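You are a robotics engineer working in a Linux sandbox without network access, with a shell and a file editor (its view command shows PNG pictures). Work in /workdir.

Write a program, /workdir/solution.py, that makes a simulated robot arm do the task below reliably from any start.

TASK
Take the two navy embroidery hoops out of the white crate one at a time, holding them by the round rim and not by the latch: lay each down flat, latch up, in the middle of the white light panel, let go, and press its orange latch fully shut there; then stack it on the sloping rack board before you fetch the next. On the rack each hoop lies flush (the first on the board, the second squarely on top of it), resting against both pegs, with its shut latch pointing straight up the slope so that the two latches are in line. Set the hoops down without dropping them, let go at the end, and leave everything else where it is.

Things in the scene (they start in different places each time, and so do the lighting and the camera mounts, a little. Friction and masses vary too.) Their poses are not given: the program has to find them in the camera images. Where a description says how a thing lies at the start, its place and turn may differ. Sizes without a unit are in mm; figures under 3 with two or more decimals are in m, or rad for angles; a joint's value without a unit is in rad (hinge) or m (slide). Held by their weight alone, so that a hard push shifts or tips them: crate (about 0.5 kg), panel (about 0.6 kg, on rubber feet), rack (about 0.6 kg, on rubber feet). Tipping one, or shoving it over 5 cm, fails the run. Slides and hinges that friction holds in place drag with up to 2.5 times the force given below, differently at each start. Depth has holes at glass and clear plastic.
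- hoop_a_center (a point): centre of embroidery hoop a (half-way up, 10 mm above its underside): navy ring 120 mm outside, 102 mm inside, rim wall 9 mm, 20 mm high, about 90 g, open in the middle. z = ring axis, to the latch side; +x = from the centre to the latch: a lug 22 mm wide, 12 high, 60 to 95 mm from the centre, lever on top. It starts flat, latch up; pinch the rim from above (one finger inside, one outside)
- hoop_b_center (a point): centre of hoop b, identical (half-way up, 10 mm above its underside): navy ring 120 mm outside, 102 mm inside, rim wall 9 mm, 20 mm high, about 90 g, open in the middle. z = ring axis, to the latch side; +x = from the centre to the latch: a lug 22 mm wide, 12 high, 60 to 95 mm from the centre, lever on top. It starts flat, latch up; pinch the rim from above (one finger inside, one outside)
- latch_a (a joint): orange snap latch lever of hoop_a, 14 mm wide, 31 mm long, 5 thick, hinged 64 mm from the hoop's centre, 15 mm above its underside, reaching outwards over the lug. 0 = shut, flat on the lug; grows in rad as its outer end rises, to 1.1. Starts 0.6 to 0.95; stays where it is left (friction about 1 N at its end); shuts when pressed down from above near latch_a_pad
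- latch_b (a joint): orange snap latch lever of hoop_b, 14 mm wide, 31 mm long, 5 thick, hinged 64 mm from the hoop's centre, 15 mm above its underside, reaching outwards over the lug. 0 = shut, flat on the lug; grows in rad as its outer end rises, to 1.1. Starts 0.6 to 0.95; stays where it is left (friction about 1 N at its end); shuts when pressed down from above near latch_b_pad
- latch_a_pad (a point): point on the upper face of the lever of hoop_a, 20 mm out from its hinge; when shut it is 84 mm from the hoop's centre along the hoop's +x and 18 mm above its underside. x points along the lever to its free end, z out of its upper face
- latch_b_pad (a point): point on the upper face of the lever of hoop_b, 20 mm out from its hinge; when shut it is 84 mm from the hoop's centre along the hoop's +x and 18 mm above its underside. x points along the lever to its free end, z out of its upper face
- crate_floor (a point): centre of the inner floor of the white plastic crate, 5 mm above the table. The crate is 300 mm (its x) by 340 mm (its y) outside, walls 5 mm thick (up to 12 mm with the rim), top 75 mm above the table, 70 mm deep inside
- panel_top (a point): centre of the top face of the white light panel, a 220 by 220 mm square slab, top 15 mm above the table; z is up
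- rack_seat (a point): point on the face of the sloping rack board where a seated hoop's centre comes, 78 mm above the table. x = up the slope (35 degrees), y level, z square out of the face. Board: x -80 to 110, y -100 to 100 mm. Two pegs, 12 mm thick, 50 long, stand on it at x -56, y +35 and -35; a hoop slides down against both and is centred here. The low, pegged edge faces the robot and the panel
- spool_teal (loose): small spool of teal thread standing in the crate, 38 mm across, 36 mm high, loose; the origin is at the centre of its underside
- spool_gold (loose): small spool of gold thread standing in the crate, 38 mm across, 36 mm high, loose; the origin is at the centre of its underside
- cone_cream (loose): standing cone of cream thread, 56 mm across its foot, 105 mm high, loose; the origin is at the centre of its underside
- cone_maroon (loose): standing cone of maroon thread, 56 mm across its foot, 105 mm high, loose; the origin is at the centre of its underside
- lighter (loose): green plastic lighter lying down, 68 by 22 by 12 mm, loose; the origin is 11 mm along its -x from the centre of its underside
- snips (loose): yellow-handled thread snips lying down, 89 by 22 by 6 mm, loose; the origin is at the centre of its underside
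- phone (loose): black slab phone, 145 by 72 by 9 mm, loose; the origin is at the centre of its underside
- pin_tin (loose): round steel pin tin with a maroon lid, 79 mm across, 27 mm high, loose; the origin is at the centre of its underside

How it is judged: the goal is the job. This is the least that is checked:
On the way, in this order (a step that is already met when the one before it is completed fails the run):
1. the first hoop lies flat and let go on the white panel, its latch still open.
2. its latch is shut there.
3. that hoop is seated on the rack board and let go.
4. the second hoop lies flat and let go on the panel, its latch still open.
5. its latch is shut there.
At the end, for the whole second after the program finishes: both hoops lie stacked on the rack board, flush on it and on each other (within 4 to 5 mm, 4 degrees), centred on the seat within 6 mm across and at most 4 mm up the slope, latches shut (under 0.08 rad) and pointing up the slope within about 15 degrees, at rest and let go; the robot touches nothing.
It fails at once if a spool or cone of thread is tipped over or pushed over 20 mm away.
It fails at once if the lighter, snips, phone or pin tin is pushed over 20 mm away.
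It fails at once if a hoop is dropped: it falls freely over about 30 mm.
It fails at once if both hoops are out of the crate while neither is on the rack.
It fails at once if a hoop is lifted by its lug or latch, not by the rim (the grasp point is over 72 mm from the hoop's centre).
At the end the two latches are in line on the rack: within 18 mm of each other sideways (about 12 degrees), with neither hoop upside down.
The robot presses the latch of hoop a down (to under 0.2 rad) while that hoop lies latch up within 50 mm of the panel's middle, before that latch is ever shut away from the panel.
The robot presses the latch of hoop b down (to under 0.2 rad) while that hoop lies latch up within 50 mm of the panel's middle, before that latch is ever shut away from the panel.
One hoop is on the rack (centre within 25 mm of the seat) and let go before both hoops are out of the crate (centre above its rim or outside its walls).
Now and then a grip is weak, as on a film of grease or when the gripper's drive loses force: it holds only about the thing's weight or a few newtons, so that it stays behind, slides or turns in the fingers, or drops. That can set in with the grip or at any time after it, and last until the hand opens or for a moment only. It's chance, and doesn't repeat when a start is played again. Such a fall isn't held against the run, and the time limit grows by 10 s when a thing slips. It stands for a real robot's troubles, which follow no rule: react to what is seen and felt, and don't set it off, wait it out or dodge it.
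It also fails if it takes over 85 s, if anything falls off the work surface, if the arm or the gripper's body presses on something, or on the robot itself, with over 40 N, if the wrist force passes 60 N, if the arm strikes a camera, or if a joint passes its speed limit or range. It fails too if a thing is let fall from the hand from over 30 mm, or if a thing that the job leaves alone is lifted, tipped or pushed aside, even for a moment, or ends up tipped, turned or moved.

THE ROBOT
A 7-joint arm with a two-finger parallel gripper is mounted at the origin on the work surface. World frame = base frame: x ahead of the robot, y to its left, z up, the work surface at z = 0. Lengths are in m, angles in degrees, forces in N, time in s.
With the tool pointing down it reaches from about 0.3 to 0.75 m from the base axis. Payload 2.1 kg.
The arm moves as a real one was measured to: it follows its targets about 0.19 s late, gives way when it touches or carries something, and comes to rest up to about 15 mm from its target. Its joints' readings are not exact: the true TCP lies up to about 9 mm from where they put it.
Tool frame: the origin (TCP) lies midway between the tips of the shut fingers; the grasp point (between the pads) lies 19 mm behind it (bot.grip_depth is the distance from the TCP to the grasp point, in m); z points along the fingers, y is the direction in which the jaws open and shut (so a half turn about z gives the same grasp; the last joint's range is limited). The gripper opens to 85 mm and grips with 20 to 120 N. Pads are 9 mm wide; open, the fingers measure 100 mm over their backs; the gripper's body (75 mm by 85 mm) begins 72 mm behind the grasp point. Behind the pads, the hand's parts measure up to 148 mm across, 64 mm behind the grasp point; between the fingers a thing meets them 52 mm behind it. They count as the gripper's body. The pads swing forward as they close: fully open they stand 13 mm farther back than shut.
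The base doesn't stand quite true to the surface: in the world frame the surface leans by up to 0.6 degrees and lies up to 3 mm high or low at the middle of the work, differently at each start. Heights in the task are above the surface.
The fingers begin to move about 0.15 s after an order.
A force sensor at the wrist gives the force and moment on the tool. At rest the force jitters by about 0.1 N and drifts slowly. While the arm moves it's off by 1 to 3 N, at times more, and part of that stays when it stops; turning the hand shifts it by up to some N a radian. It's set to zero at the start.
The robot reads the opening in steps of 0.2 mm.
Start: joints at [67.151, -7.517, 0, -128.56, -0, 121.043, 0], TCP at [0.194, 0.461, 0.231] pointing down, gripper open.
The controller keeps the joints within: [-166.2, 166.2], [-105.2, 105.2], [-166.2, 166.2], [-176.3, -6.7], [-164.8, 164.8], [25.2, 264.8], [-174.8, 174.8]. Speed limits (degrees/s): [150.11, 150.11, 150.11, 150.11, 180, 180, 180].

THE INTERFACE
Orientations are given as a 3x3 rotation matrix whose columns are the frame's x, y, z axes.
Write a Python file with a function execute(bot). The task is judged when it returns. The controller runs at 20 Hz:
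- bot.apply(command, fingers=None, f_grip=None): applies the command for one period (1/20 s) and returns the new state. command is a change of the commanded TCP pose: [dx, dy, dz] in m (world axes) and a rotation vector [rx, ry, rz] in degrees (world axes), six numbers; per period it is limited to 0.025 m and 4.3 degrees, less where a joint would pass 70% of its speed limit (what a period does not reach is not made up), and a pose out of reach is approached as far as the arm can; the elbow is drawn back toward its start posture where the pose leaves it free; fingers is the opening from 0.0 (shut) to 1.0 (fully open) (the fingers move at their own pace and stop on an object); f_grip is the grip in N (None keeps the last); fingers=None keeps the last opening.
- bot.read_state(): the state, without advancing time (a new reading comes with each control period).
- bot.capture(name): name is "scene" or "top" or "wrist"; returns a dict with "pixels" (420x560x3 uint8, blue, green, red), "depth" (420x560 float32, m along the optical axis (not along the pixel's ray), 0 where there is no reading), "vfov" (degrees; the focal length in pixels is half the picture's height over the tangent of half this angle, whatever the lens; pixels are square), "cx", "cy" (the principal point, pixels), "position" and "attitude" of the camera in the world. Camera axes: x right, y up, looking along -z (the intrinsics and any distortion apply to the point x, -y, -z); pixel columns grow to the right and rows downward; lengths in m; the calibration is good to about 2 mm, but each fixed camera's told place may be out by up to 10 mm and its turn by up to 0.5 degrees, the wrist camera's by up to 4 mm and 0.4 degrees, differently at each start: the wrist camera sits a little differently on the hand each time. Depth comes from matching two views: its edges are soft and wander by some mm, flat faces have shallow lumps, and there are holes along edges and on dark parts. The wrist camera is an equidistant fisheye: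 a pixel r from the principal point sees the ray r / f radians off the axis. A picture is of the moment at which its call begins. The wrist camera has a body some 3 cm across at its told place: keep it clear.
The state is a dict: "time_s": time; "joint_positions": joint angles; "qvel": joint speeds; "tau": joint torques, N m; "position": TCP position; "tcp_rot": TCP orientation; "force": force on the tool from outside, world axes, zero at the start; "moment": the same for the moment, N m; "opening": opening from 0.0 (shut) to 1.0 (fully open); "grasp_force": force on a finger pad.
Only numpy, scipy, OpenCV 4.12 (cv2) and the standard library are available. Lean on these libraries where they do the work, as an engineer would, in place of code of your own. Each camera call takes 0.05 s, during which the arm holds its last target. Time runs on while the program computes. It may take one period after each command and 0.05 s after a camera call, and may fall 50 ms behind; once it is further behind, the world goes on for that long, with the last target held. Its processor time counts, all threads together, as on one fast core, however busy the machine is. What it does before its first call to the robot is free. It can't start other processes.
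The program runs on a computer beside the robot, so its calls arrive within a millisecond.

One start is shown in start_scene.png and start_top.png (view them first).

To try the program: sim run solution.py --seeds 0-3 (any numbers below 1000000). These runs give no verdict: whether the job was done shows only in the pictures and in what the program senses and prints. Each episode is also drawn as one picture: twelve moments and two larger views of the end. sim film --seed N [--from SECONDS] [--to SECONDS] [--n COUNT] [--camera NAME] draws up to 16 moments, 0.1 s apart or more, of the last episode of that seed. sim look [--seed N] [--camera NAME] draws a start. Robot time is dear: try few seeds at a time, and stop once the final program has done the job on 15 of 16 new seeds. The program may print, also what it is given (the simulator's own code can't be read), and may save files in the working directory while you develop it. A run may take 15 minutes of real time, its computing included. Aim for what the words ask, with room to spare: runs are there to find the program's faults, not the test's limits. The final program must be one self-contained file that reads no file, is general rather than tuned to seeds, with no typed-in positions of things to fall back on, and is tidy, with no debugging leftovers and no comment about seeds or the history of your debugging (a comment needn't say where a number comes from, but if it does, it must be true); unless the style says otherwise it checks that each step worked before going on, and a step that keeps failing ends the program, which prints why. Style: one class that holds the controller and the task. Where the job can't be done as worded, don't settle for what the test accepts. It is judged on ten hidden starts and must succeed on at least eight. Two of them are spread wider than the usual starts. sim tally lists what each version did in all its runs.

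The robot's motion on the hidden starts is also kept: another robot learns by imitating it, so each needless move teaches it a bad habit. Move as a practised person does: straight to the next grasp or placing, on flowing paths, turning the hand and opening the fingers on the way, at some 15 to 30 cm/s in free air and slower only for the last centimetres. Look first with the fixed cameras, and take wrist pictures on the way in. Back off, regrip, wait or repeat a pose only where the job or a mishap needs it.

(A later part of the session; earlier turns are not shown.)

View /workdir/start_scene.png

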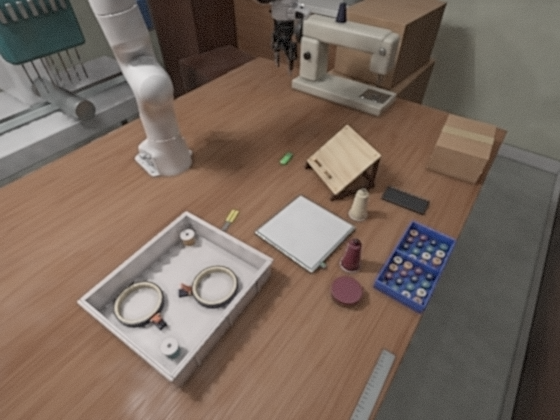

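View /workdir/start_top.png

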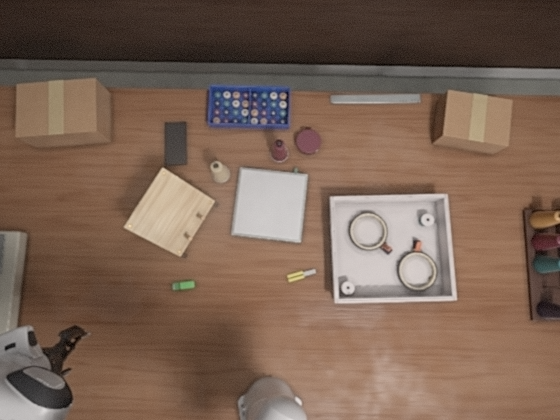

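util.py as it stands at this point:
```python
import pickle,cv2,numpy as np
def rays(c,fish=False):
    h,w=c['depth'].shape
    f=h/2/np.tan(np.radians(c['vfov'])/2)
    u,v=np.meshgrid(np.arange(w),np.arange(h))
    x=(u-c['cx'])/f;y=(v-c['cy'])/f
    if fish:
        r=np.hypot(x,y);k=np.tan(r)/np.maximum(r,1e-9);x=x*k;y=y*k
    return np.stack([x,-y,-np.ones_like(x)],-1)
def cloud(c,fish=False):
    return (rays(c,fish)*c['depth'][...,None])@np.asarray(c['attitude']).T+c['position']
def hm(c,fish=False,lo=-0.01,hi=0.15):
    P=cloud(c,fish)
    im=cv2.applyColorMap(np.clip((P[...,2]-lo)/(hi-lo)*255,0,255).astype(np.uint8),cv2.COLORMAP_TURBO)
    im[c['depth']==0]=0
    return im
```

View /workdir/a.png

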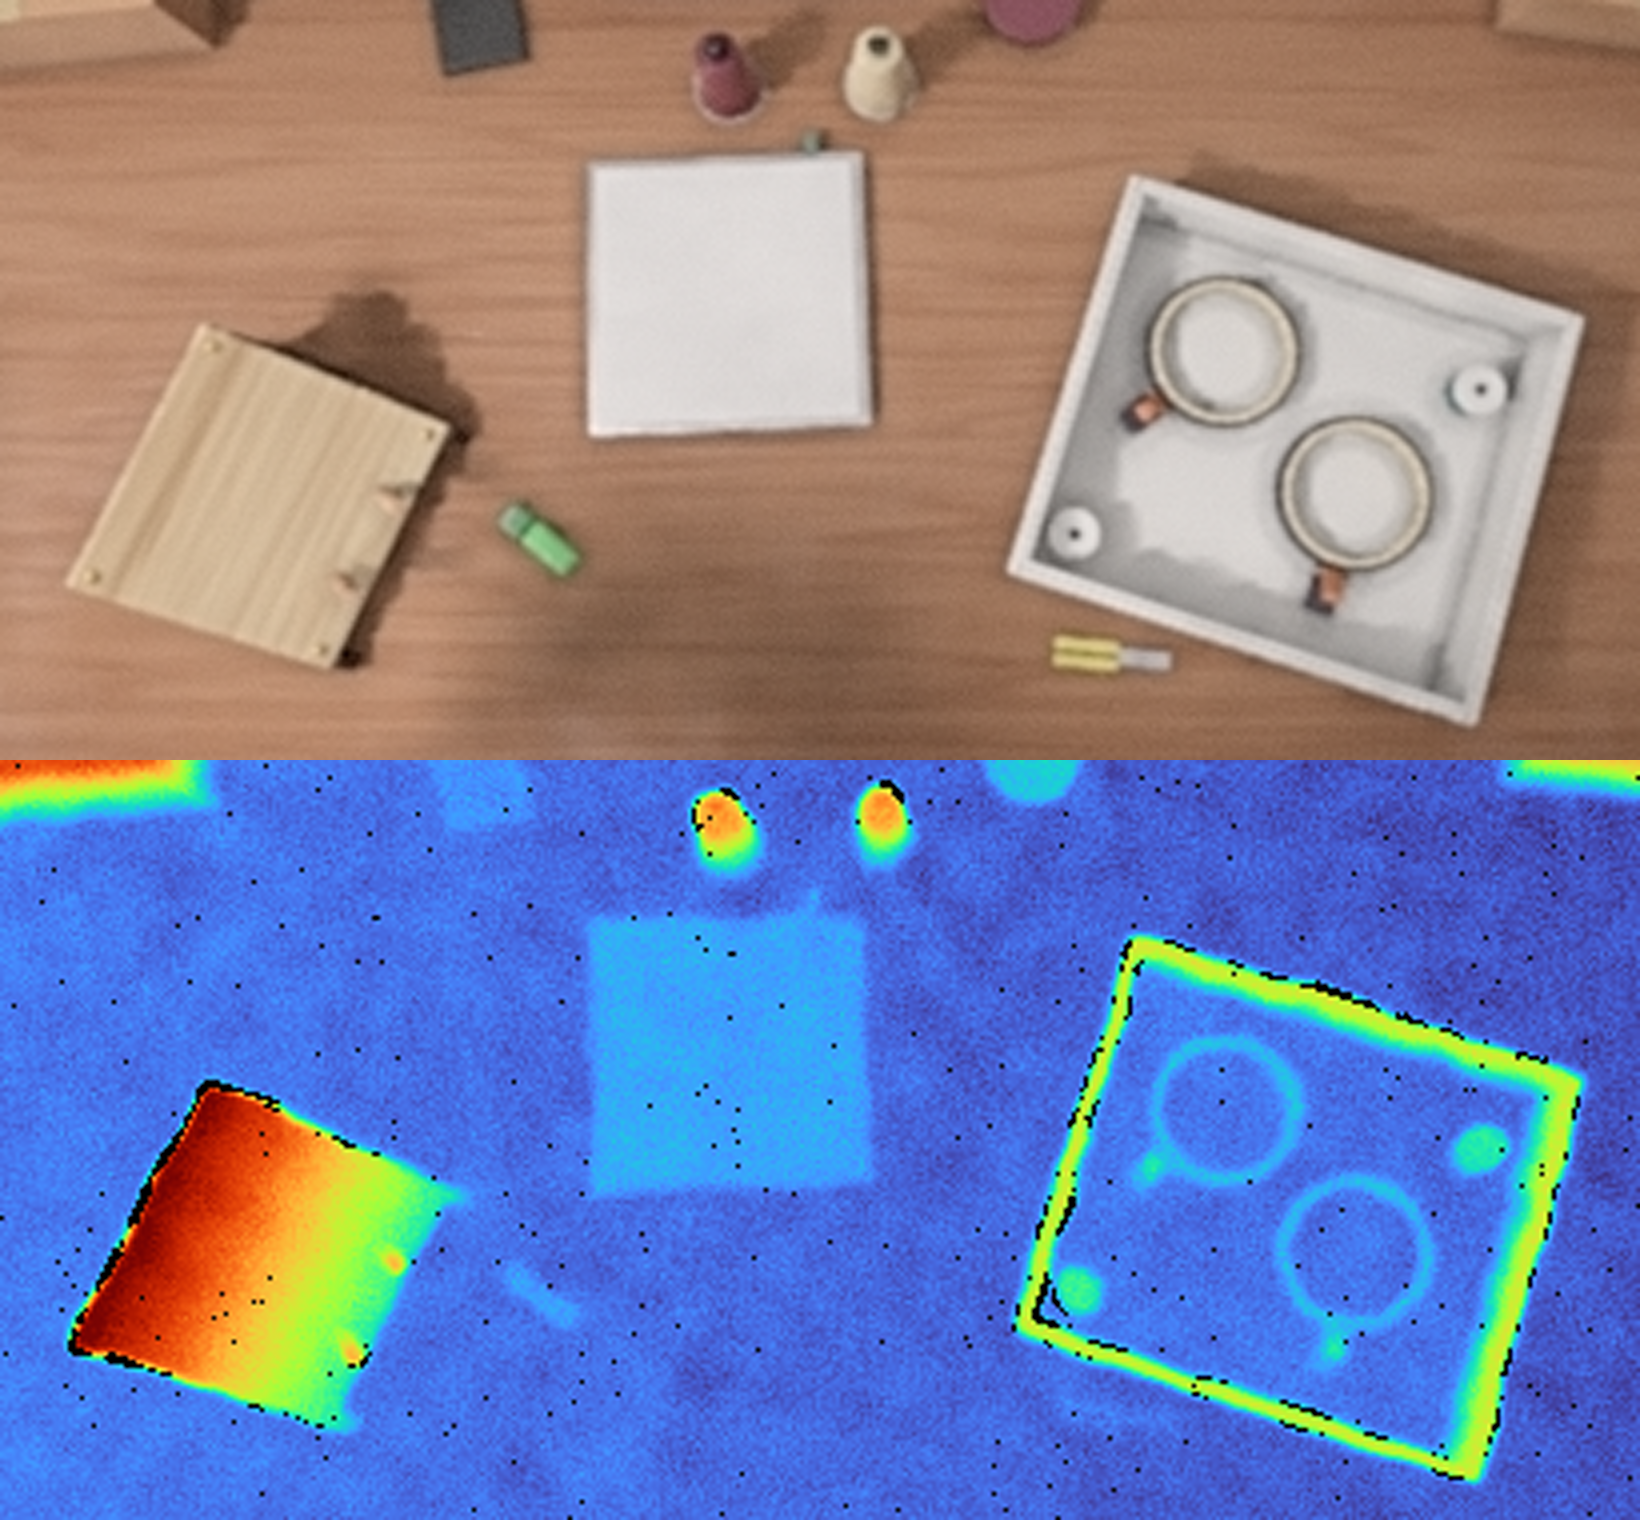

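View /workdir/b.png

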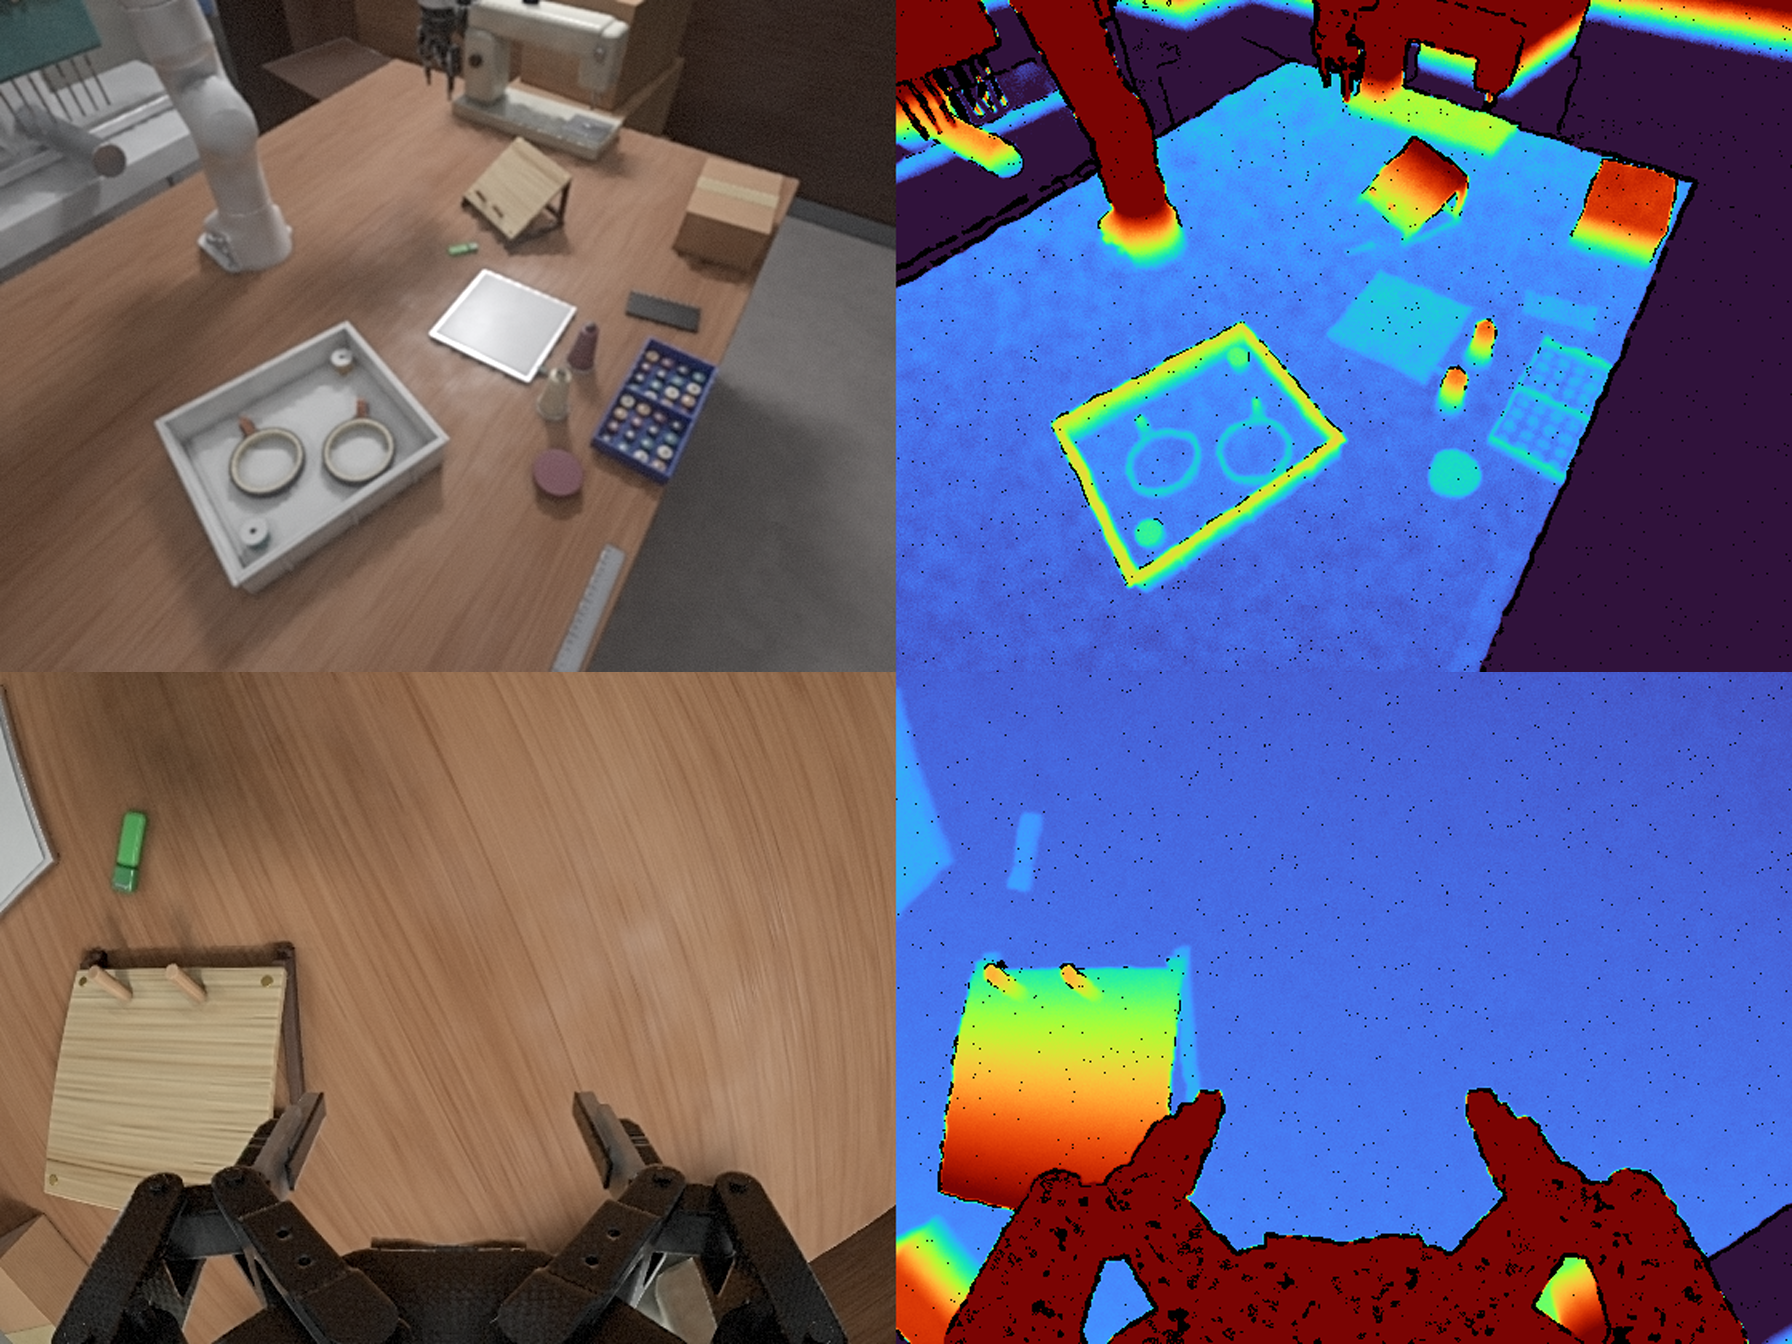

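```bash
cd /workdir; cat > t1.py <<'E'
from util import *
import time
from scipy import ndimage as ni
from scipy.optimize import least_squares
def survey(c):
    P=cloud(c); ok=c['depth']>0
    r=np.hypot(P[...,0],P[...,1])
    work=ok&(P[...,0]>0.1)&(r>0.2)&(r<0.95)
    q=P[::4,::4][work[::4,::4]]; q=q[abs(q[:,2])<0.04]
    A=np.c_[q[:,:2],np.ones(len(q))]; k=np.array([0,0,np.median(q[:,2])])
    for tol in (0.012,0.006,0.004,0.003):
        m=abs(q[:,2]-A@k)<tol; k=np.linalg.lstsq(A[m],q[m,2],rcond=None)[0]
    h=P[...,2]-(P[...,:2]@k[:2]+k[2])
    hs=cv2.medianBlur(np.where(ok,h,0).astype(np.float32),5)
    hsv=cv2.cvtColor(cv2.GaussianBlur(c['pixels'],(3,3),0),cv2.COLOR_BGR2HSV)
    white=(hsv[...,1]<50)&(hsv[...,2]>90)
    def blobs(m,n):
        N,L,st,_=cv2.connectedComponentsWithStats(m.astype(np.uint8))
        return [(L==i)&work for i in range(1,N) if st[i,4]>n]
    def rect(m):
        return cv2.minAreaRect(P[m][:,:2].astype(np.float32))
    out={}
    op=lambda m,n:cv2.morphologyEx(m.astype(np.uint8),cv2.MORPH_OPEN,np.ones((n,n),np.uint8))
    print('plane',k.round(4))
    for m in blobs(op(white&(hs>.009)&(hs<.022),7),1500):
        if m.sum(): print(' panel',np.round(rect(m)[0],3),np.round(rect(m)[1],3),np.median(h[m]).round(4))
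    for m in blobs(white&(hs>.05)&(hs<.09),400):
        if m.sum(): print(' crate',np.round(rect(m)[0],3),np.round(rect(m)[1],3),round(rect(m)[2]),np.median(h[m]).round(4))
    gx=cv2.Sobel(cv2.GaussianBlur(hs,(0,0),1.5),-1,1,0)/8; gy=cv2.Sobel(cv2.GaussianBlur(hs,(0,0),1.5),-1,0,1)/8
    for m in blobs(op((hs>.025)&(hs<.16),15),1500):
        if m.sum()<1000: continue
        q=P[m];A=np.c_[q[:,:2],np.ones(len(q))];w=np.ones(len(q),bool)
        for tol in(.02,.01,.006,.005):
            kk=np.linalg.lstsq(A[w],h[m][w],rcond=None)[0];w=abs(A@kk-h[m])<tol
        print(' rack',np.round(rect(m)[0],3),np.round(rect(m)[1],3),round(rect(m)[2],1),np.degrees(np.arctan(np.hypot(*kk[:2]))).round(1),np.degrees(np.arctan2(kk[1],kk[0])).round(1),w.mean().round(2))
for i in range(16):
    d=pickle.load(open(f'data/s{i}.pkl','rb'));print(i,end=' ');survey(d['top'])
E
python3 t1.py; python3 -c "
from util import *
D=[pickle.load(open(f'data/s{i}.pkl','rb')) for i in range(16)]
for d in D[:4]:
  s=d['state'];w=d['wrist'];R=s['tcp_rot']
  print(R.T@(w['position']-s['position']), (R.T@w['attitude']).round(4).ravel())
z=lambda im,k:cv2.resize(im,None,fx=k,fy=k,interpolation=cv2.INTER_CUBIC)
cv2.imwrite('a.png',np.vstack([z(np.hstack([d['wrist']['pixels'][250:350,140:430]]),5) for d in D[:3]]))
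"
```

View /workdir/a.png

```text
0 plane [-0.0012  0.0069  0.01  ]
 panel [0.594 0.114] [0.216 0.216] 0.0147
 crate [ 0.467 -0.322] [0.359 0.318] 71 0.067
 rack [0.432 0.458] [0.22  0.215] 64.0 34.9 65.3 0.8
1 plane [-0.0083  0.0067  0.0009]
 panel [0.575 0.138] [0.218 0.219] 0.0145
 crate [ 0.586 -0.246] [0.32  0.359] 27 0.066
 rack [0.558 0.498] [0.231 0.212] 53.4 34.9 49.3 0.8
 rack [0.341 0.772] [0.289 0.168] 13.4 5.6 91.8 0.8
2 plane [0.0062 0.0081 0.0031]
 panel [0.429 0.07 ] [0.216 0.216] 0.0147
 crate [ 0.551 -0.312] [0.36  0.321] 87 0.0658
 rack [0.566 0.394] [0.207 0.215] 68.1 34.6 58.8 0.81
3 plane [-0.0002  0.0086 -0.0041]
 panel [0.523 0.121] [0.222 0.219] 0.0143
 crate [ 0.499 -0.286] [0.36 0.32] 69 0.0671
 rack [0.526 0.412] [0.188 0.213] 62.5 35.5 64.7 0.8
 rack [0.352 0.781] [0.282 0.055] 4.9 8.8 92.4 0.78
4 plane [ 0.0087 -0.0029  0.0024]
 panel [0.491 0.154] [0.217 0.217] 0.015
 crate [ 0.457 -0.238] [0.318 0.357] 12 0.0669
 rack [0.551 0.444] [0.186 0.214] 63.3 34.8 61.2 0.8
 rack [0.319 0.795] [0.323 0.196] 23.7 2.2 95.8 0.84
5 plane [-0.0084 -0.0015 -0.0005]
 panel [0.515 0.077] [0.218 0.218] 0.0153
 crate [ 0.466 -0.261] [0.321 0.36 ] 1 0.067
 rack [0.535 0.374] [0.215 0.216] 68.0 34.7 64.3 0.82
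 rack [0.318 0.801] [0.32  0.195] 25.1 3.7 80.7 0.82
6 plane [-0.0024 -0.0013  0.0059]
 panel [0.54  0.038] [0.218 0.218] 0.015
 crate [ 0.503 -0.369] [0.319 0.362] 15 0.0668
 rack [0.463 0.408] [0.191 0.22 ] 51.1 34.5 51.5 0.82
7 plane [-0.0039 -0.005  -0.0003]
 panel [0.448 0.095] [0.219 0.214] 0.0153
 crate [ 0.611 -0.317] [0.32  0.362] 12 0.0658
 rack [0.605 0.419] [0.219 0.215] 50.7 34.6 54.5 0.79
 rack [0.358 0.802] [0.287 0.069] 2.5 3.6 94.4 0.78
8 plane [-0.0043 -0.005   0.0075]
 panel [0.594 0.067] [0.217 0.217] 0.0144
 crate [ 0.589 -0.306] [0.319 0.359] 7 0.0658
 rack [0.471 0.347] [0.183 0.212] 63.1 34.5 63.0 0.83
 rack [0.335 0.777] [0.295 0.063] 6.9 6.1 96.0 0.78
9 plane [ 0.0116  0.0067 -0.0041]
 panel [ 0.517 -0.044] [0.219 0.219] 0.015
 crate [ 0.547 -0.38 ] [0.36 0.32] 77 0.0666
 rack [0.553 0.273] [0.199 0.213] 68.2 35.0 64.8 0.81
 rack [0.348 0.791] [0.281 0.087] 7.3 3.8 96.9 0.82
10 plane [-0.0008 -0.0049 -0.001 ]
 panel [ 0.594 -0.059] [0.214 0.217] 0.0145
 crate [ 0.454 -0.432] [0.36  0.323] 51 0.0664
 rack [0.466 0.418] [0.187 0.219] 69.5 34.7 60.7 0.79
 rack [0.307 0.798] [0.319 0.233] 28.2 2.3 87.6 0.81
11 plane [ 0.0116  0.0003 -0.0097]
 panel [0.596 0.165] [0.22 0.22] 0.0147
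 crate [ 0.589 -0.28 ] [0.362 0.319] 87 0.0665
 rack [0.471 0.494] [0.205 0.236] 80.6 34.1 63.1 0.8
12 plane [-0.0084  0.0098  0.0071]
 panel [0.478 0.   ] [0.217 0.218] 0.0149
 crate [ 0.521 -0.356] [0.318 0.359] 1 0.0665
 rack [0.59  0.364] [0.214 0.211] 62.6 35.4 56.7 0.8
 rack [0.345 0.793] [0.302 0.059] 1.4 6.6 89.1 0.78
13 plane [0.0008 0.004  0.0056]
 panel [0.536 0.154] [0.218 0.222] 0.015
 crate [ 0.472 -0.208] [0.321 0.361] 20 0.0668
 rack [0.448 0.466] [0.212 0.216] 58.5 34.9 57.7 0.78
 rack [0.344 0.803] [0.301 0.079] 4.0 3.9 84.5 0.82
14 plane [ 0.0054 -0.0055  0.0042]
 panel [0.555 0.112] [0.217 0.219] 0.0146
 crate [ 0.534 -0.348] [0.323 0.36 ] 13 0.0661
 rack [0.569 0.446] [0.219 0.213] 60.9 34.5 63.1 0.79
 rack [0.347 0.759] [0.289 0.147] 14.1 7.0 92.2 0.78
15 plane [-0.002   0.0106  0.0036]
 panel [ 0.46  -0.021] [0.219 0.218] 0.0146
 crate [ 0.554 -0.388] [0.36  0.319] 68 0.0662
 rack [0.49  0.308] [0.196 0.212] 61.3 35.3 56.6 0.8
 rack [0.34  0.802] [0.293 0.092] 6.7 3.5 88.4 0.82
[-0.08162125 -0.00302282 -0.17112287] [-3.000e-04 -9.585e-01 -2.850e-01 -1.000e+00 -0.000e+00  1.200e-03
 -1.200e-03  2.850e-01 -9.585e-01]
[-0.08162199 -0.00302316 -0.1711248 ] [-3.000e-04 -9.585e-01 -2.850e-01 -1.000e+00 -0.000e+00  1.200e-03
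 -1.200e-03  2.850e-01 -9.585e-01]
[-0.08162502 -0.00301579 -0.17112043] [-3.000e-04 -9.585e-01 -2.850e-01 -1.000e+00 -0.000e+00  1.200e-03
 -1.200e-03  2.850e-01 -9.585e-01]
[-0.08162115 -0.00301959 -0.17112243] [-3.000e-04 -9.585e-01 -2.851e-01 -1.000e+00 -0.000e+00  1.200e-03
 -1.200e-03  2.851e-01 -9.585e-01]
```

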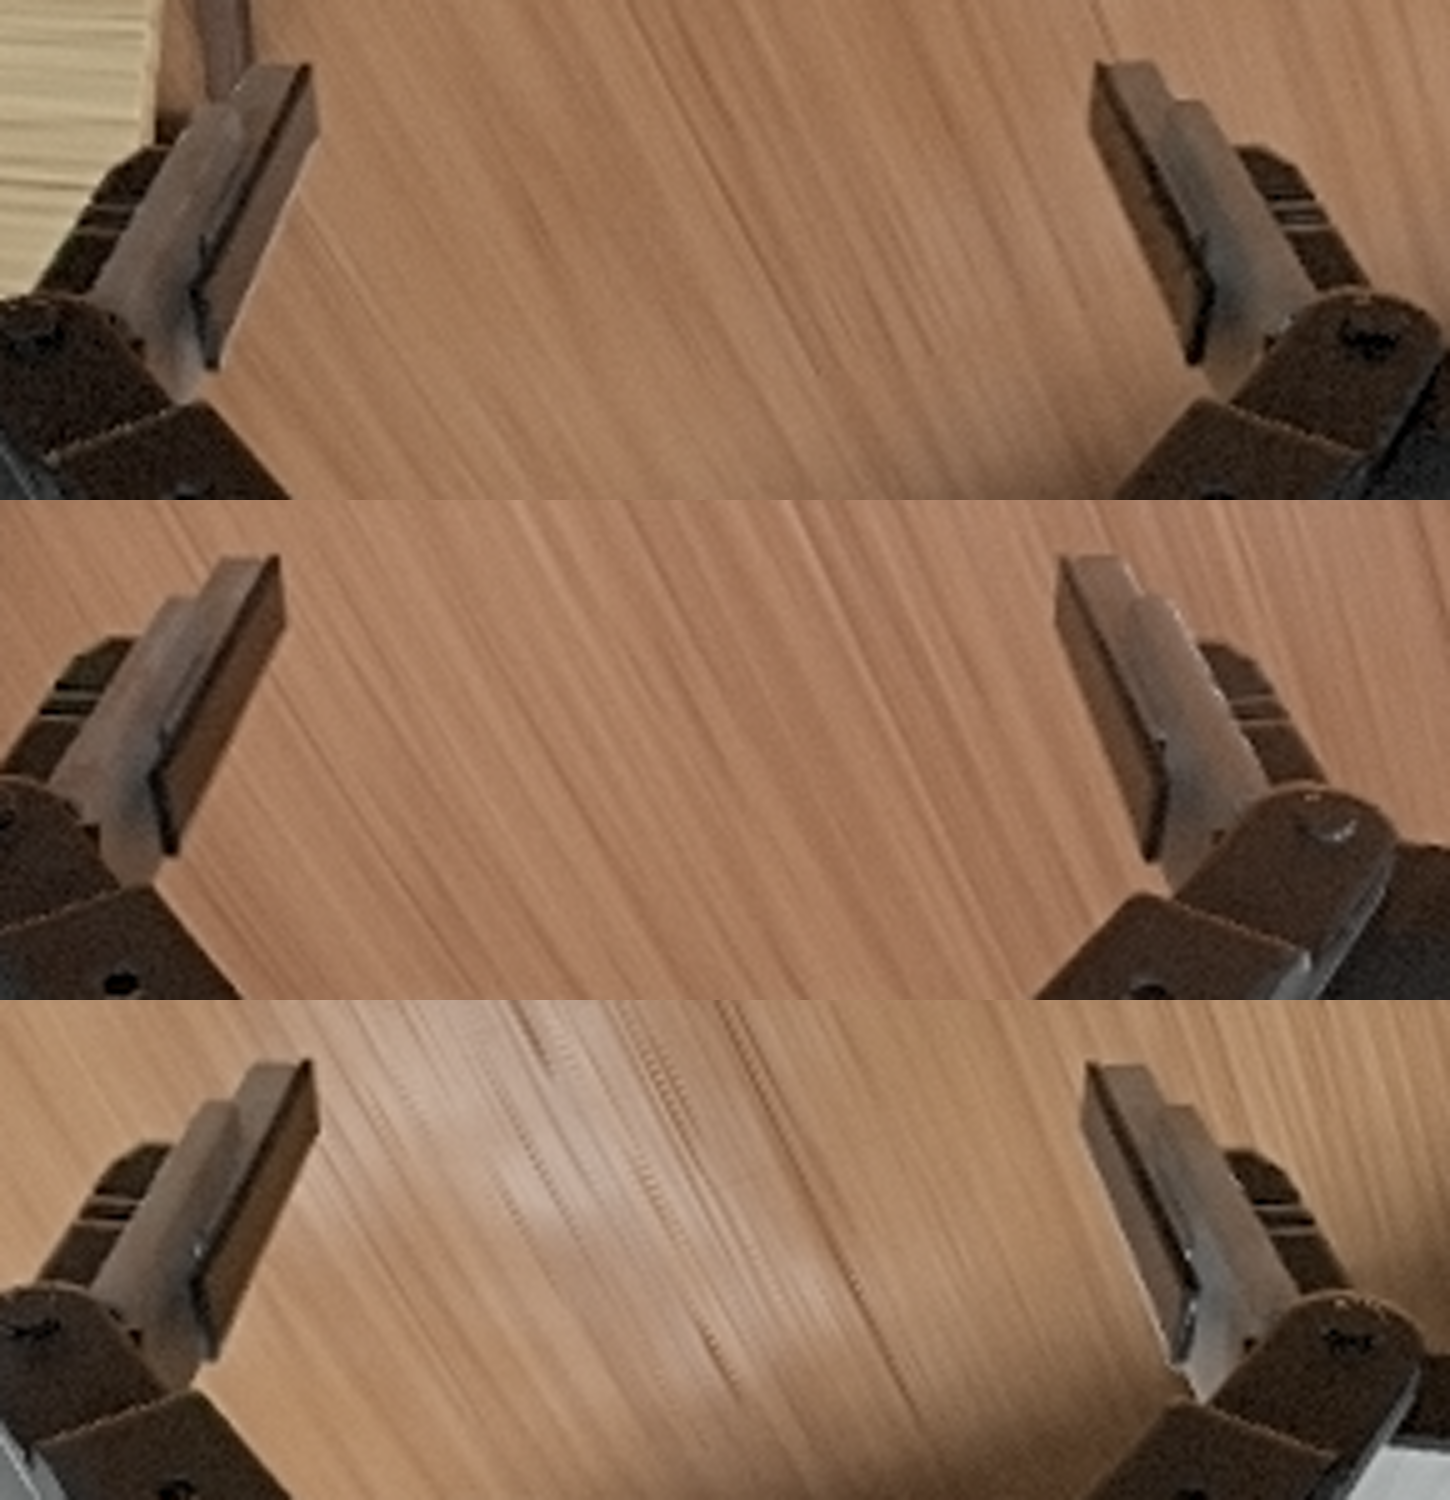

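```bash
cd /workdir; cat > t2.py <<'E'
from util import *
np.set_printoptions(suppress=True,precision=1,linewidth=200)
ims=[]
for i in range(16):
    d=pickle.load(open(f'data/s{i}.pkl','rb'));s=d['state'];w=d['wrist']
    P=(cloud(w,True)-s['position'])@s['tcp_rot']*1000
    ok=(w['depth']>0)
    out=[]
    for sg in(1,-1):
        m=ok&(P[...,2]>-45)&(P[...,2]<0)&(abs(P[...,0])<20)&(P[...,1]*sg>30)&(P[...,1]*sg<65)
        q=P[m]; zt=np.percentile(q[:,2],98); q=q[q[:,2]>zt-20]
        out+=[np.median(q,0),len(q)]
    print(i,out,(out[0]+out[2])/2)
    if i<4:
        m=ok&(P[...,2]<20)
        im=np.zeros((500,1500,3),np.uint8);q=P[m]
        for a,b,o in((1,2,500),(0,2,1250)):
            u=(q[:,a]*5+o).astype(int);v=(-q[:,b]*5+0).astype(int);k=(u>=0)&(u<1500)&(v>=0)&(v<500);im[v[k],u[k]]=255
            im[:,o]=(0,0,255)
        im[::50,:,1]=120;im[:,::50,1]=120
        ims.append(im)
cv2.imwrite('a.png',np.vstack(ims[:3]))
E
python3 t2.py
```

View /workdir/a.png

```text
0 [array([ -1.9,  42.3, -23.9]), 233, array([ -2.2, -46.8, -22.1]), 202] [ -2.   -2.2 -23. ]
1 [array([ -1.8,  46.4, -21.8]), 205, array([ -2.6, -42.4, -23.3]), 256] [ -2.2   2.  -22.5]
2 [array([ -0.1,  43.4, -20.7]), 271, array([ -0.7, -46.2, -21. ]), 232] [ -0.4  -1.4 -20.9]
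3 [array([ -6.4,  42.7, -19.2]), 253, array([ -5.7, -47.4, -17.3]), 211] [ -6.1  -2.3 -18.3]
4 [array([ -3.6,  43.9, -22. ]), 242, array([ -3.7, -45.9, -21.5]), 201] [ -3.6  -1.  -21.8]
5 [array([ -4.4,  43.3, -20. ]), 280, array([ -4.9, -45.1, -19. ]), 231] [ -4.6  -0.9 -19.5]
6 [array([ -2.2,  45.1, -21.2]), 236, array([ -1.2, -45.1, -18.6]), 166] [ -1.7   0.  -19.9]
7 [array([ -2.6,  41.9, -22.1]), 201, array([ -3.5, -47.1, -22.1]), 227] [ -3.   -2.6 -22.1]
8 [array([ -3.6,  42. , -25.3]), 273, array([ -3.4, -47.1, -22. ]), 192] [ -3.5  -2.5 -23.6]
9 [array([ -2.7,  44.4, -22.9]), 269, array([ -3.7, -44.4, -23.1]), 251] [ -3.2  -0.  -23. ]
10 [array([ -0.9,  42.4, -21.2]), 257, array([ -0.2, -46.6, -21.2]), 241] [ -0.6  -2.1 -21.2]
11 [array([ -5.8,  43.4, -24.4]), 275, array([ -4.8, -44.6, -24.6]), 229] [ -5.3  -0.6 -24.5]
12 [array([ -1.5,  45.9, -22.4]), 278, array([ -2.1, -42.6, -20.9]), 281] [ -1.8   1.7 -21.6]
13 [array([ -3.3,  41.9, -20.5]), 170, array([ -3. , -47.4, -22.6]), 215] [ -3.1  -2.7 -21.5]
14 [array([ -2.5,  42.3, -24.2]), 282, array([ -2. , -46.3, -22.9]), 229] [ -2.3  -2.  -23.5]
15 [array([ -3.8,  47.3, -24.7]), 233, array([ -4. , -41.5, -22.7]), 221] [ -3.9   2.9 -23.7]
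```

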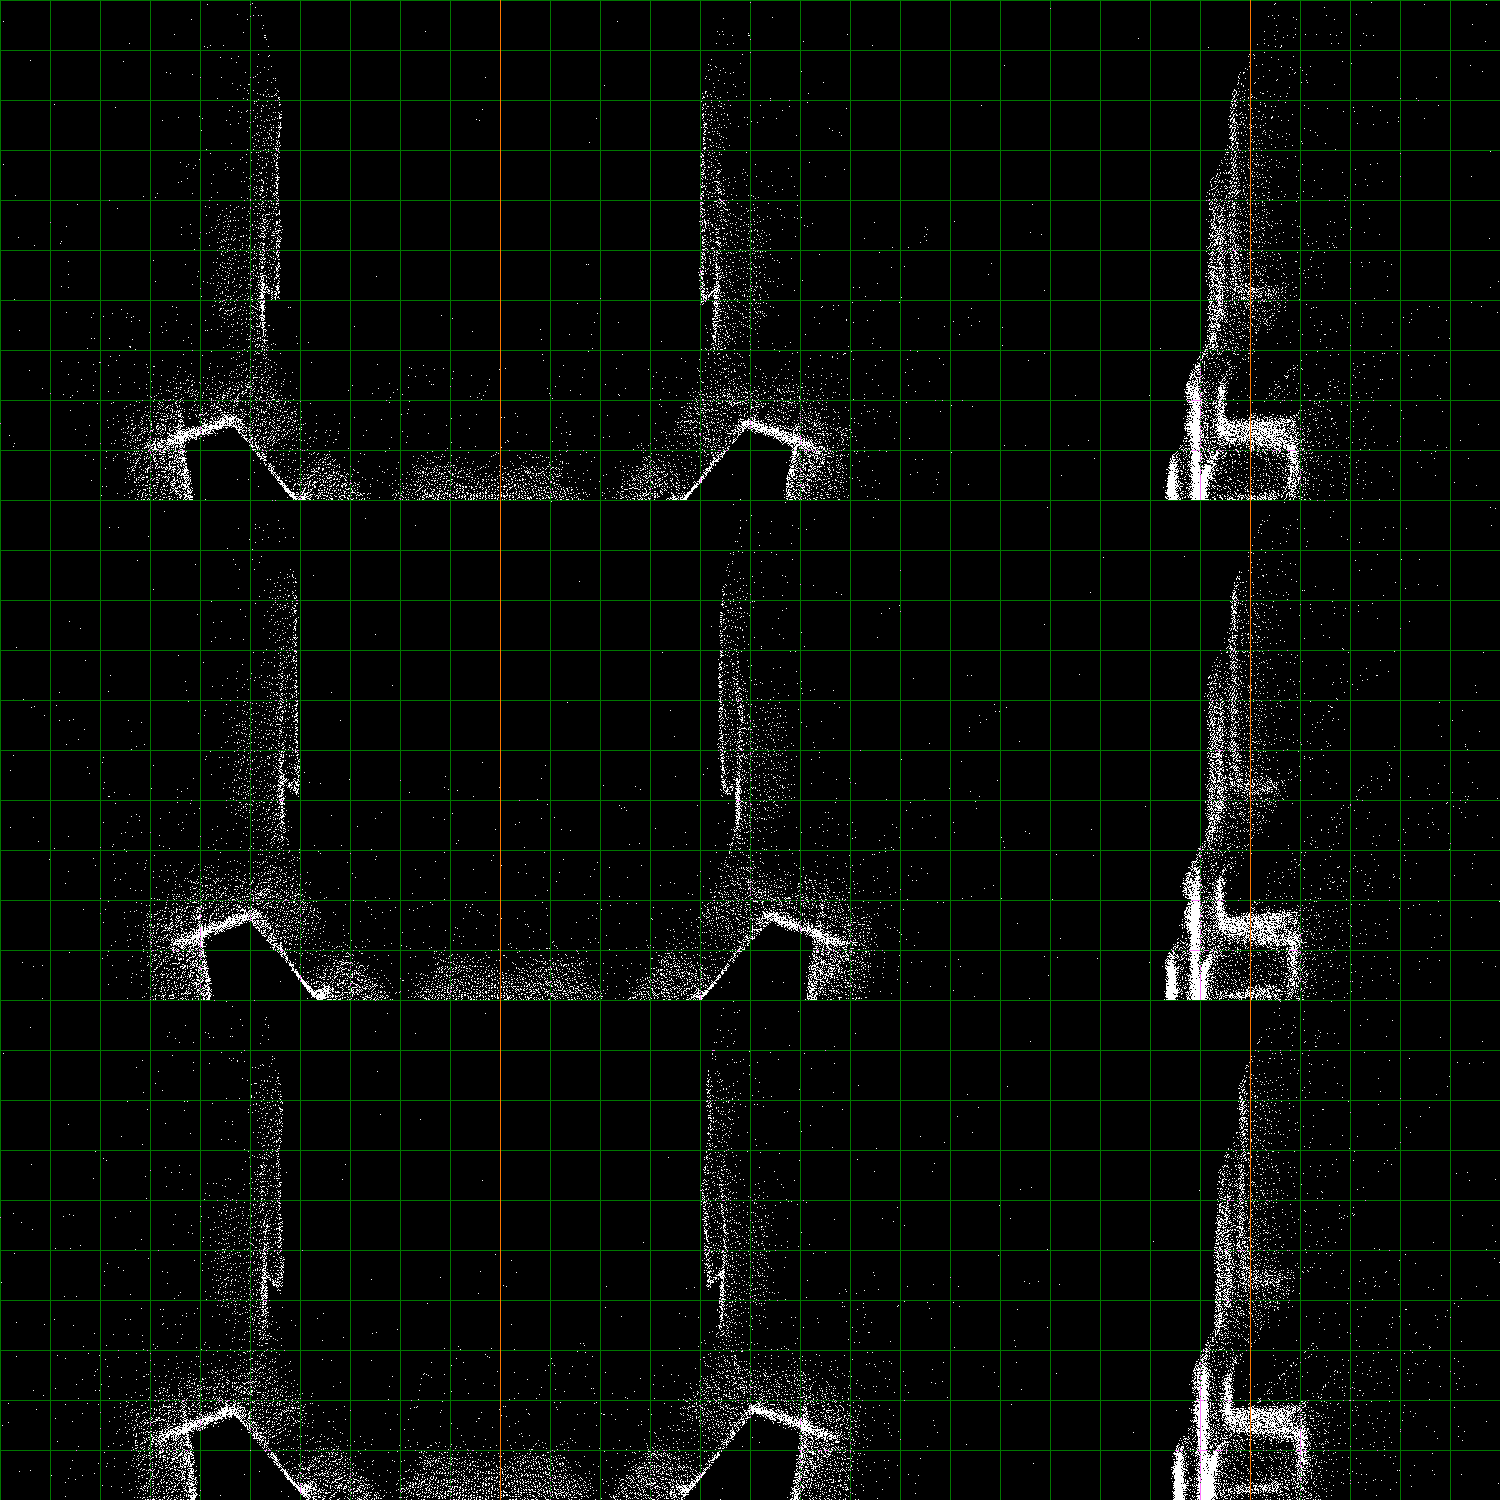

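```bash
cd /workdir; cat > t3.py <<'E'
from util import *
np.set_printoptions(suppress=True,precision=2,linewidth=200)
def mode(v,w=1.0):
    h,e=np.histogram(v,np.arange(v.min()-1,v.max()+1,.25)); h=np.convolve(h,np.hanning(9),'same'); m=e[h.argmax()]+.125
    for _ in range(3): m=v[abs(v-m)<w].mean()
    return m
O=[]
for i in range(16):
    d=pickle.load(open(f'data/s{i}.pkl','rb'));s=d['state'];w=d['wrist']
    P=((cloud(w,True)-s['position'])@s['tcp_rot']*1000)[w['depth']>0]
    q=P[(P[:,2]<-86)&(P[:,2]>-102)&(abs(P[:,1])>30)&(abs(P[:,1])<58)]
    x=mode(q[:,0]-0)
    q=q[(q[:,0]>x+4)&(q[:,0]<x+18)]
    r=[]
    for sg in(1,-1):
        a=q[q[:,1]*sg>0]; v=a[:,1]*sg-0.8*(a[:,2]+92); m=mode(v); k=abs(v-m)<1.5
        r+=[m,np.polyfit(a[k,2],a[k,1]*sg,1)[0],k.sum()]
    t=P[(P[:,2]>-45)&(P[:,2]<-20)&(abs(P[:,0])<20)]
    yl=np.percentile(t[(t[:,1]>30)&(t[:,1]<65),1],10);yr=np.percentile(t[(t[:,1]<-30)&(t[:,1]>-65),1],90)
    t=t[(abs(t[:,1])>30)&(abs(t[:,1])<65)]
    o=[x,(r[0]-r[3])/2,(r[0]+r[3])/2,(yl+yr)/2,yl-yr,mode(t[:,0]),r[1],r[4],r[2],r[5]]
    O.append(o);print(i,np.array(o))
print(np.mean(O,0),np.std(O,0))
E
python3 t3.py
cat > t4.py <<'E'
from util import *
import time
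def rings(c):
    P=cloud(c); ok=c['depth']>0
    z=np.where(ok,P[...,2],0).astype(np.float32)
    z=np.where(ok,z,cv2.medianBlur(z,5))
    zs=cv2.GaussianBlur(z,(0,0),0.8)
    ridge=np.clip(zs-cv2.morphologyEx(zs,cv2.MORPH_OPEN,np.ones((9,9),np.uint8)),0,0.014)
    res=.003;x0,y0=0.15,-0.75
    gx,gy=np.meshgrid(np.arange(x0,.9,res),np.arange(y0,.75,res),indexing='ij')
    G=np.stack([gx,gy,np.full_like(gx,.025)],-1)
    q=(G-c['position'])@c['attitude'];f=210/np.tan(np.radians(c['vfov'])/2)
    u=(c['cx']+f*q[...,0]/-q[...,2]).astype(np.float32);v=(c['cy']-f*q[...,1]/-q[...,2]).astype(np.float32)
    M=cv2.remap(ridge,u,v,cv2.INTER_LINEAR)
    a=np.arange(-25,26)*res;r=np.hypot(*np.meshgrid(a,a))
    K=np.exp(-((r-.0555)/.005)**2)
    S=cv2.matchTemplate(M,K.astype(np.float32),cv2.TM_CCOEFF_NORMED)
    out=[]
    for _ in range(4):
        _,m,_,(j,i)=cv2.minMaxLoc(S);out.append((round(x0+(i+25)*res,3),round(y0+(j+25)*res,3),round(m,2)));cv2.circle(S,(j,i),15,0,-1)
    return out
if __name__=='__main__':
  for i in range(16):
    d=pickle.load(open(f'data/s{i}.pkl','rb'));t=time.time();print(i,rings(d['top']),time.time()-t)
E
python3 t4.py
```

```text
0 [-15.61  -1.98  45.09  -1.9   84.69  -3.32   0.83   0.8  324.   342.  ]
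1 [-15.69   1.85  44.45   1.68  84.84  -3.25   0.83   0.82 263.   398.  ]
2 [-14.26  -1.18  43.65  -1.47  85.07  -1.5    0.81   0.84 271.   345.  ]
3 [-19.76  -1.59  42.41  -1.63  85.88  -7.27   0.84   0.84 305.   349.  ]
4 [-17.67  -0.88  45.33  -0.88  85.02  -5.19   0.82   0.81 311.   356.  ]
5 [-18.11  -0.87  41.54  -0.72  85.13  -5.78   0.86   0.86 293.   329.  ]
6 [-16.2    0.77  44.64   0.66  85.63  -3.73   0.82   0.8  265.   343.  ]
7 [-17.22  -2.27  44.94  -2.48  85.21  -5.1    0.83   0.82 324.   338.  ]
8 [-17.18  -1.98  46.28  -2.    85.51  -4.39   0.81   0.83 340.   354.  ]
9 [-17.05   0.44  44.68   0.1   85.58  -4.35   0.83   0.8  300.   375.  ]
10 [-14.11  -1.71  42.95  -2.04  85.41  -1.66   0.84   0.84 276.   345.  ]
11 [-18.84  -0.58  46.25  -0.69  84.7   -6.37   0.84   0.81 329.   398.  ]
12 [-15.     1.72  42.46   1.86  85.25  -2.68   0.84   0.82 267.   312.  ]
13 [-17.12  -2.59  45.54  -2.91  84.78  -5.15   0.81   0.83 289.   357.  ]
14 [-15.72  -1.71  44.64  -1.6   85.01  -3.47   0.84   0.82 321.   360.  ]
15 [-18.22   2.81  46.13   2.86  85.09  -5.48   0.83   0.82 273.   445.  ]
[-16.73  -0.61  44.44  -0.7   85.18  -4.29   0.83   0.82 296.94 359.12] [ 1.56  1.59  1.41  1.63  0.34  1.57  0.01  0.02 25.04 30.94]
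0 [(0.429, -0.372, 0.82), (0.54, -0.276, 0.74), (0.33, -0.408, 0.34), (0.447, 0.231, 0.33)] 0.0228879451751709
1 [(0.6, -0.165, 0.78), (0.546, -0.306, 0.71), (0.552, -0.408, 0.34), (0.549, 0.567, 0.31)] 0.01488041877746582
2 [(0.489, -0.372, 0.85), (0.588, -0.24, 0.8), (0.495, -0.189, 0.31), (0.441, -0.438, 0.3)] 0.013681173324584961
3 [(0.42, -0.291, 0.73), (0.564, -0.21, 0.67), (0.351, -0.369, 0.37), (0.612, -0.303, 0.31)] 0.01358342170715332
4 [(0.498, -0.168, 0.8), (0.459, -0.312, 0.79), (0.384, -0.393, 0.34), (0.372, 0.243, 0.32)] 0.013035058975219727
5 [(0.447, -0.333, 0.86), (0.516, -0.192, 0.82), (0.363, -0.393, 0.34), (0.798, -0.411, 0.33)] 0.013571023941040039
6 [(0.48, -0.453, 0.83), (0.549, -0.3, 0.81), (0.273, 0.246, 0.33), (0.498, 0.072, 0.31)] 0.01909923553466797
7 [(0.567, -0.399, 0.8), (0.621, -0.237, 0.79), (0.441, 0.276, 0.32), (0.282, 0.432, 0.31)] 0.015624284744262695
8 [(0.543, -0.39, 0.83), (0.579, -0.228, 0.79), (0.567, 0.102, 0.35), (0.645, -0.594, 0.34)] 0.014928102493286133
9 [(0.612, -0.327, 0.79), (0.48, -0.426, 0.78), (0.327, 0.237, 0.31), (0.372, 0.141, 0.3)] 0.015502452850341797
10 [(0.543, -0.402, 0.67), (0.357, -0.447, 0.64), (0.393, -0.546, 0.32), (0.297, 0.288, 0.31)] 0.013551712036132812
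11 [(0.531, -0.345, 0.82), (0.597, -0.207, 0.82), (0.609, -0.414, 0.31), (0.699, -0.162, 0.3)] 0.015755653381347656
12 [(0.462, -0.438, 0.8), (0.543, -0.273, 0.72), (0.324, 0.258, 0.35), (0.573, 0.432, 0.29)] 0.015942811965942383
13 [(0.441, -0.282, 0.82), (0.465, -0.126, 0.76), (0.792, -0.531, 0.38), (0.324, 0.246, 0.36)] 0.01537942886352539
14 [(0.474, -0.387, 0.74), (0.564, -0.267, 0.73), (0.378, 0.18, 0.33), (0.546, 0.51, 0.3)] 0.014847517013549805
15 [(0.498, -0.423, 0.82), (0.627, -0.339, 0.77), (0.423, 0.213, 0.37), (0.414, -0.474, 0.34)] 0.014671802520751953
```

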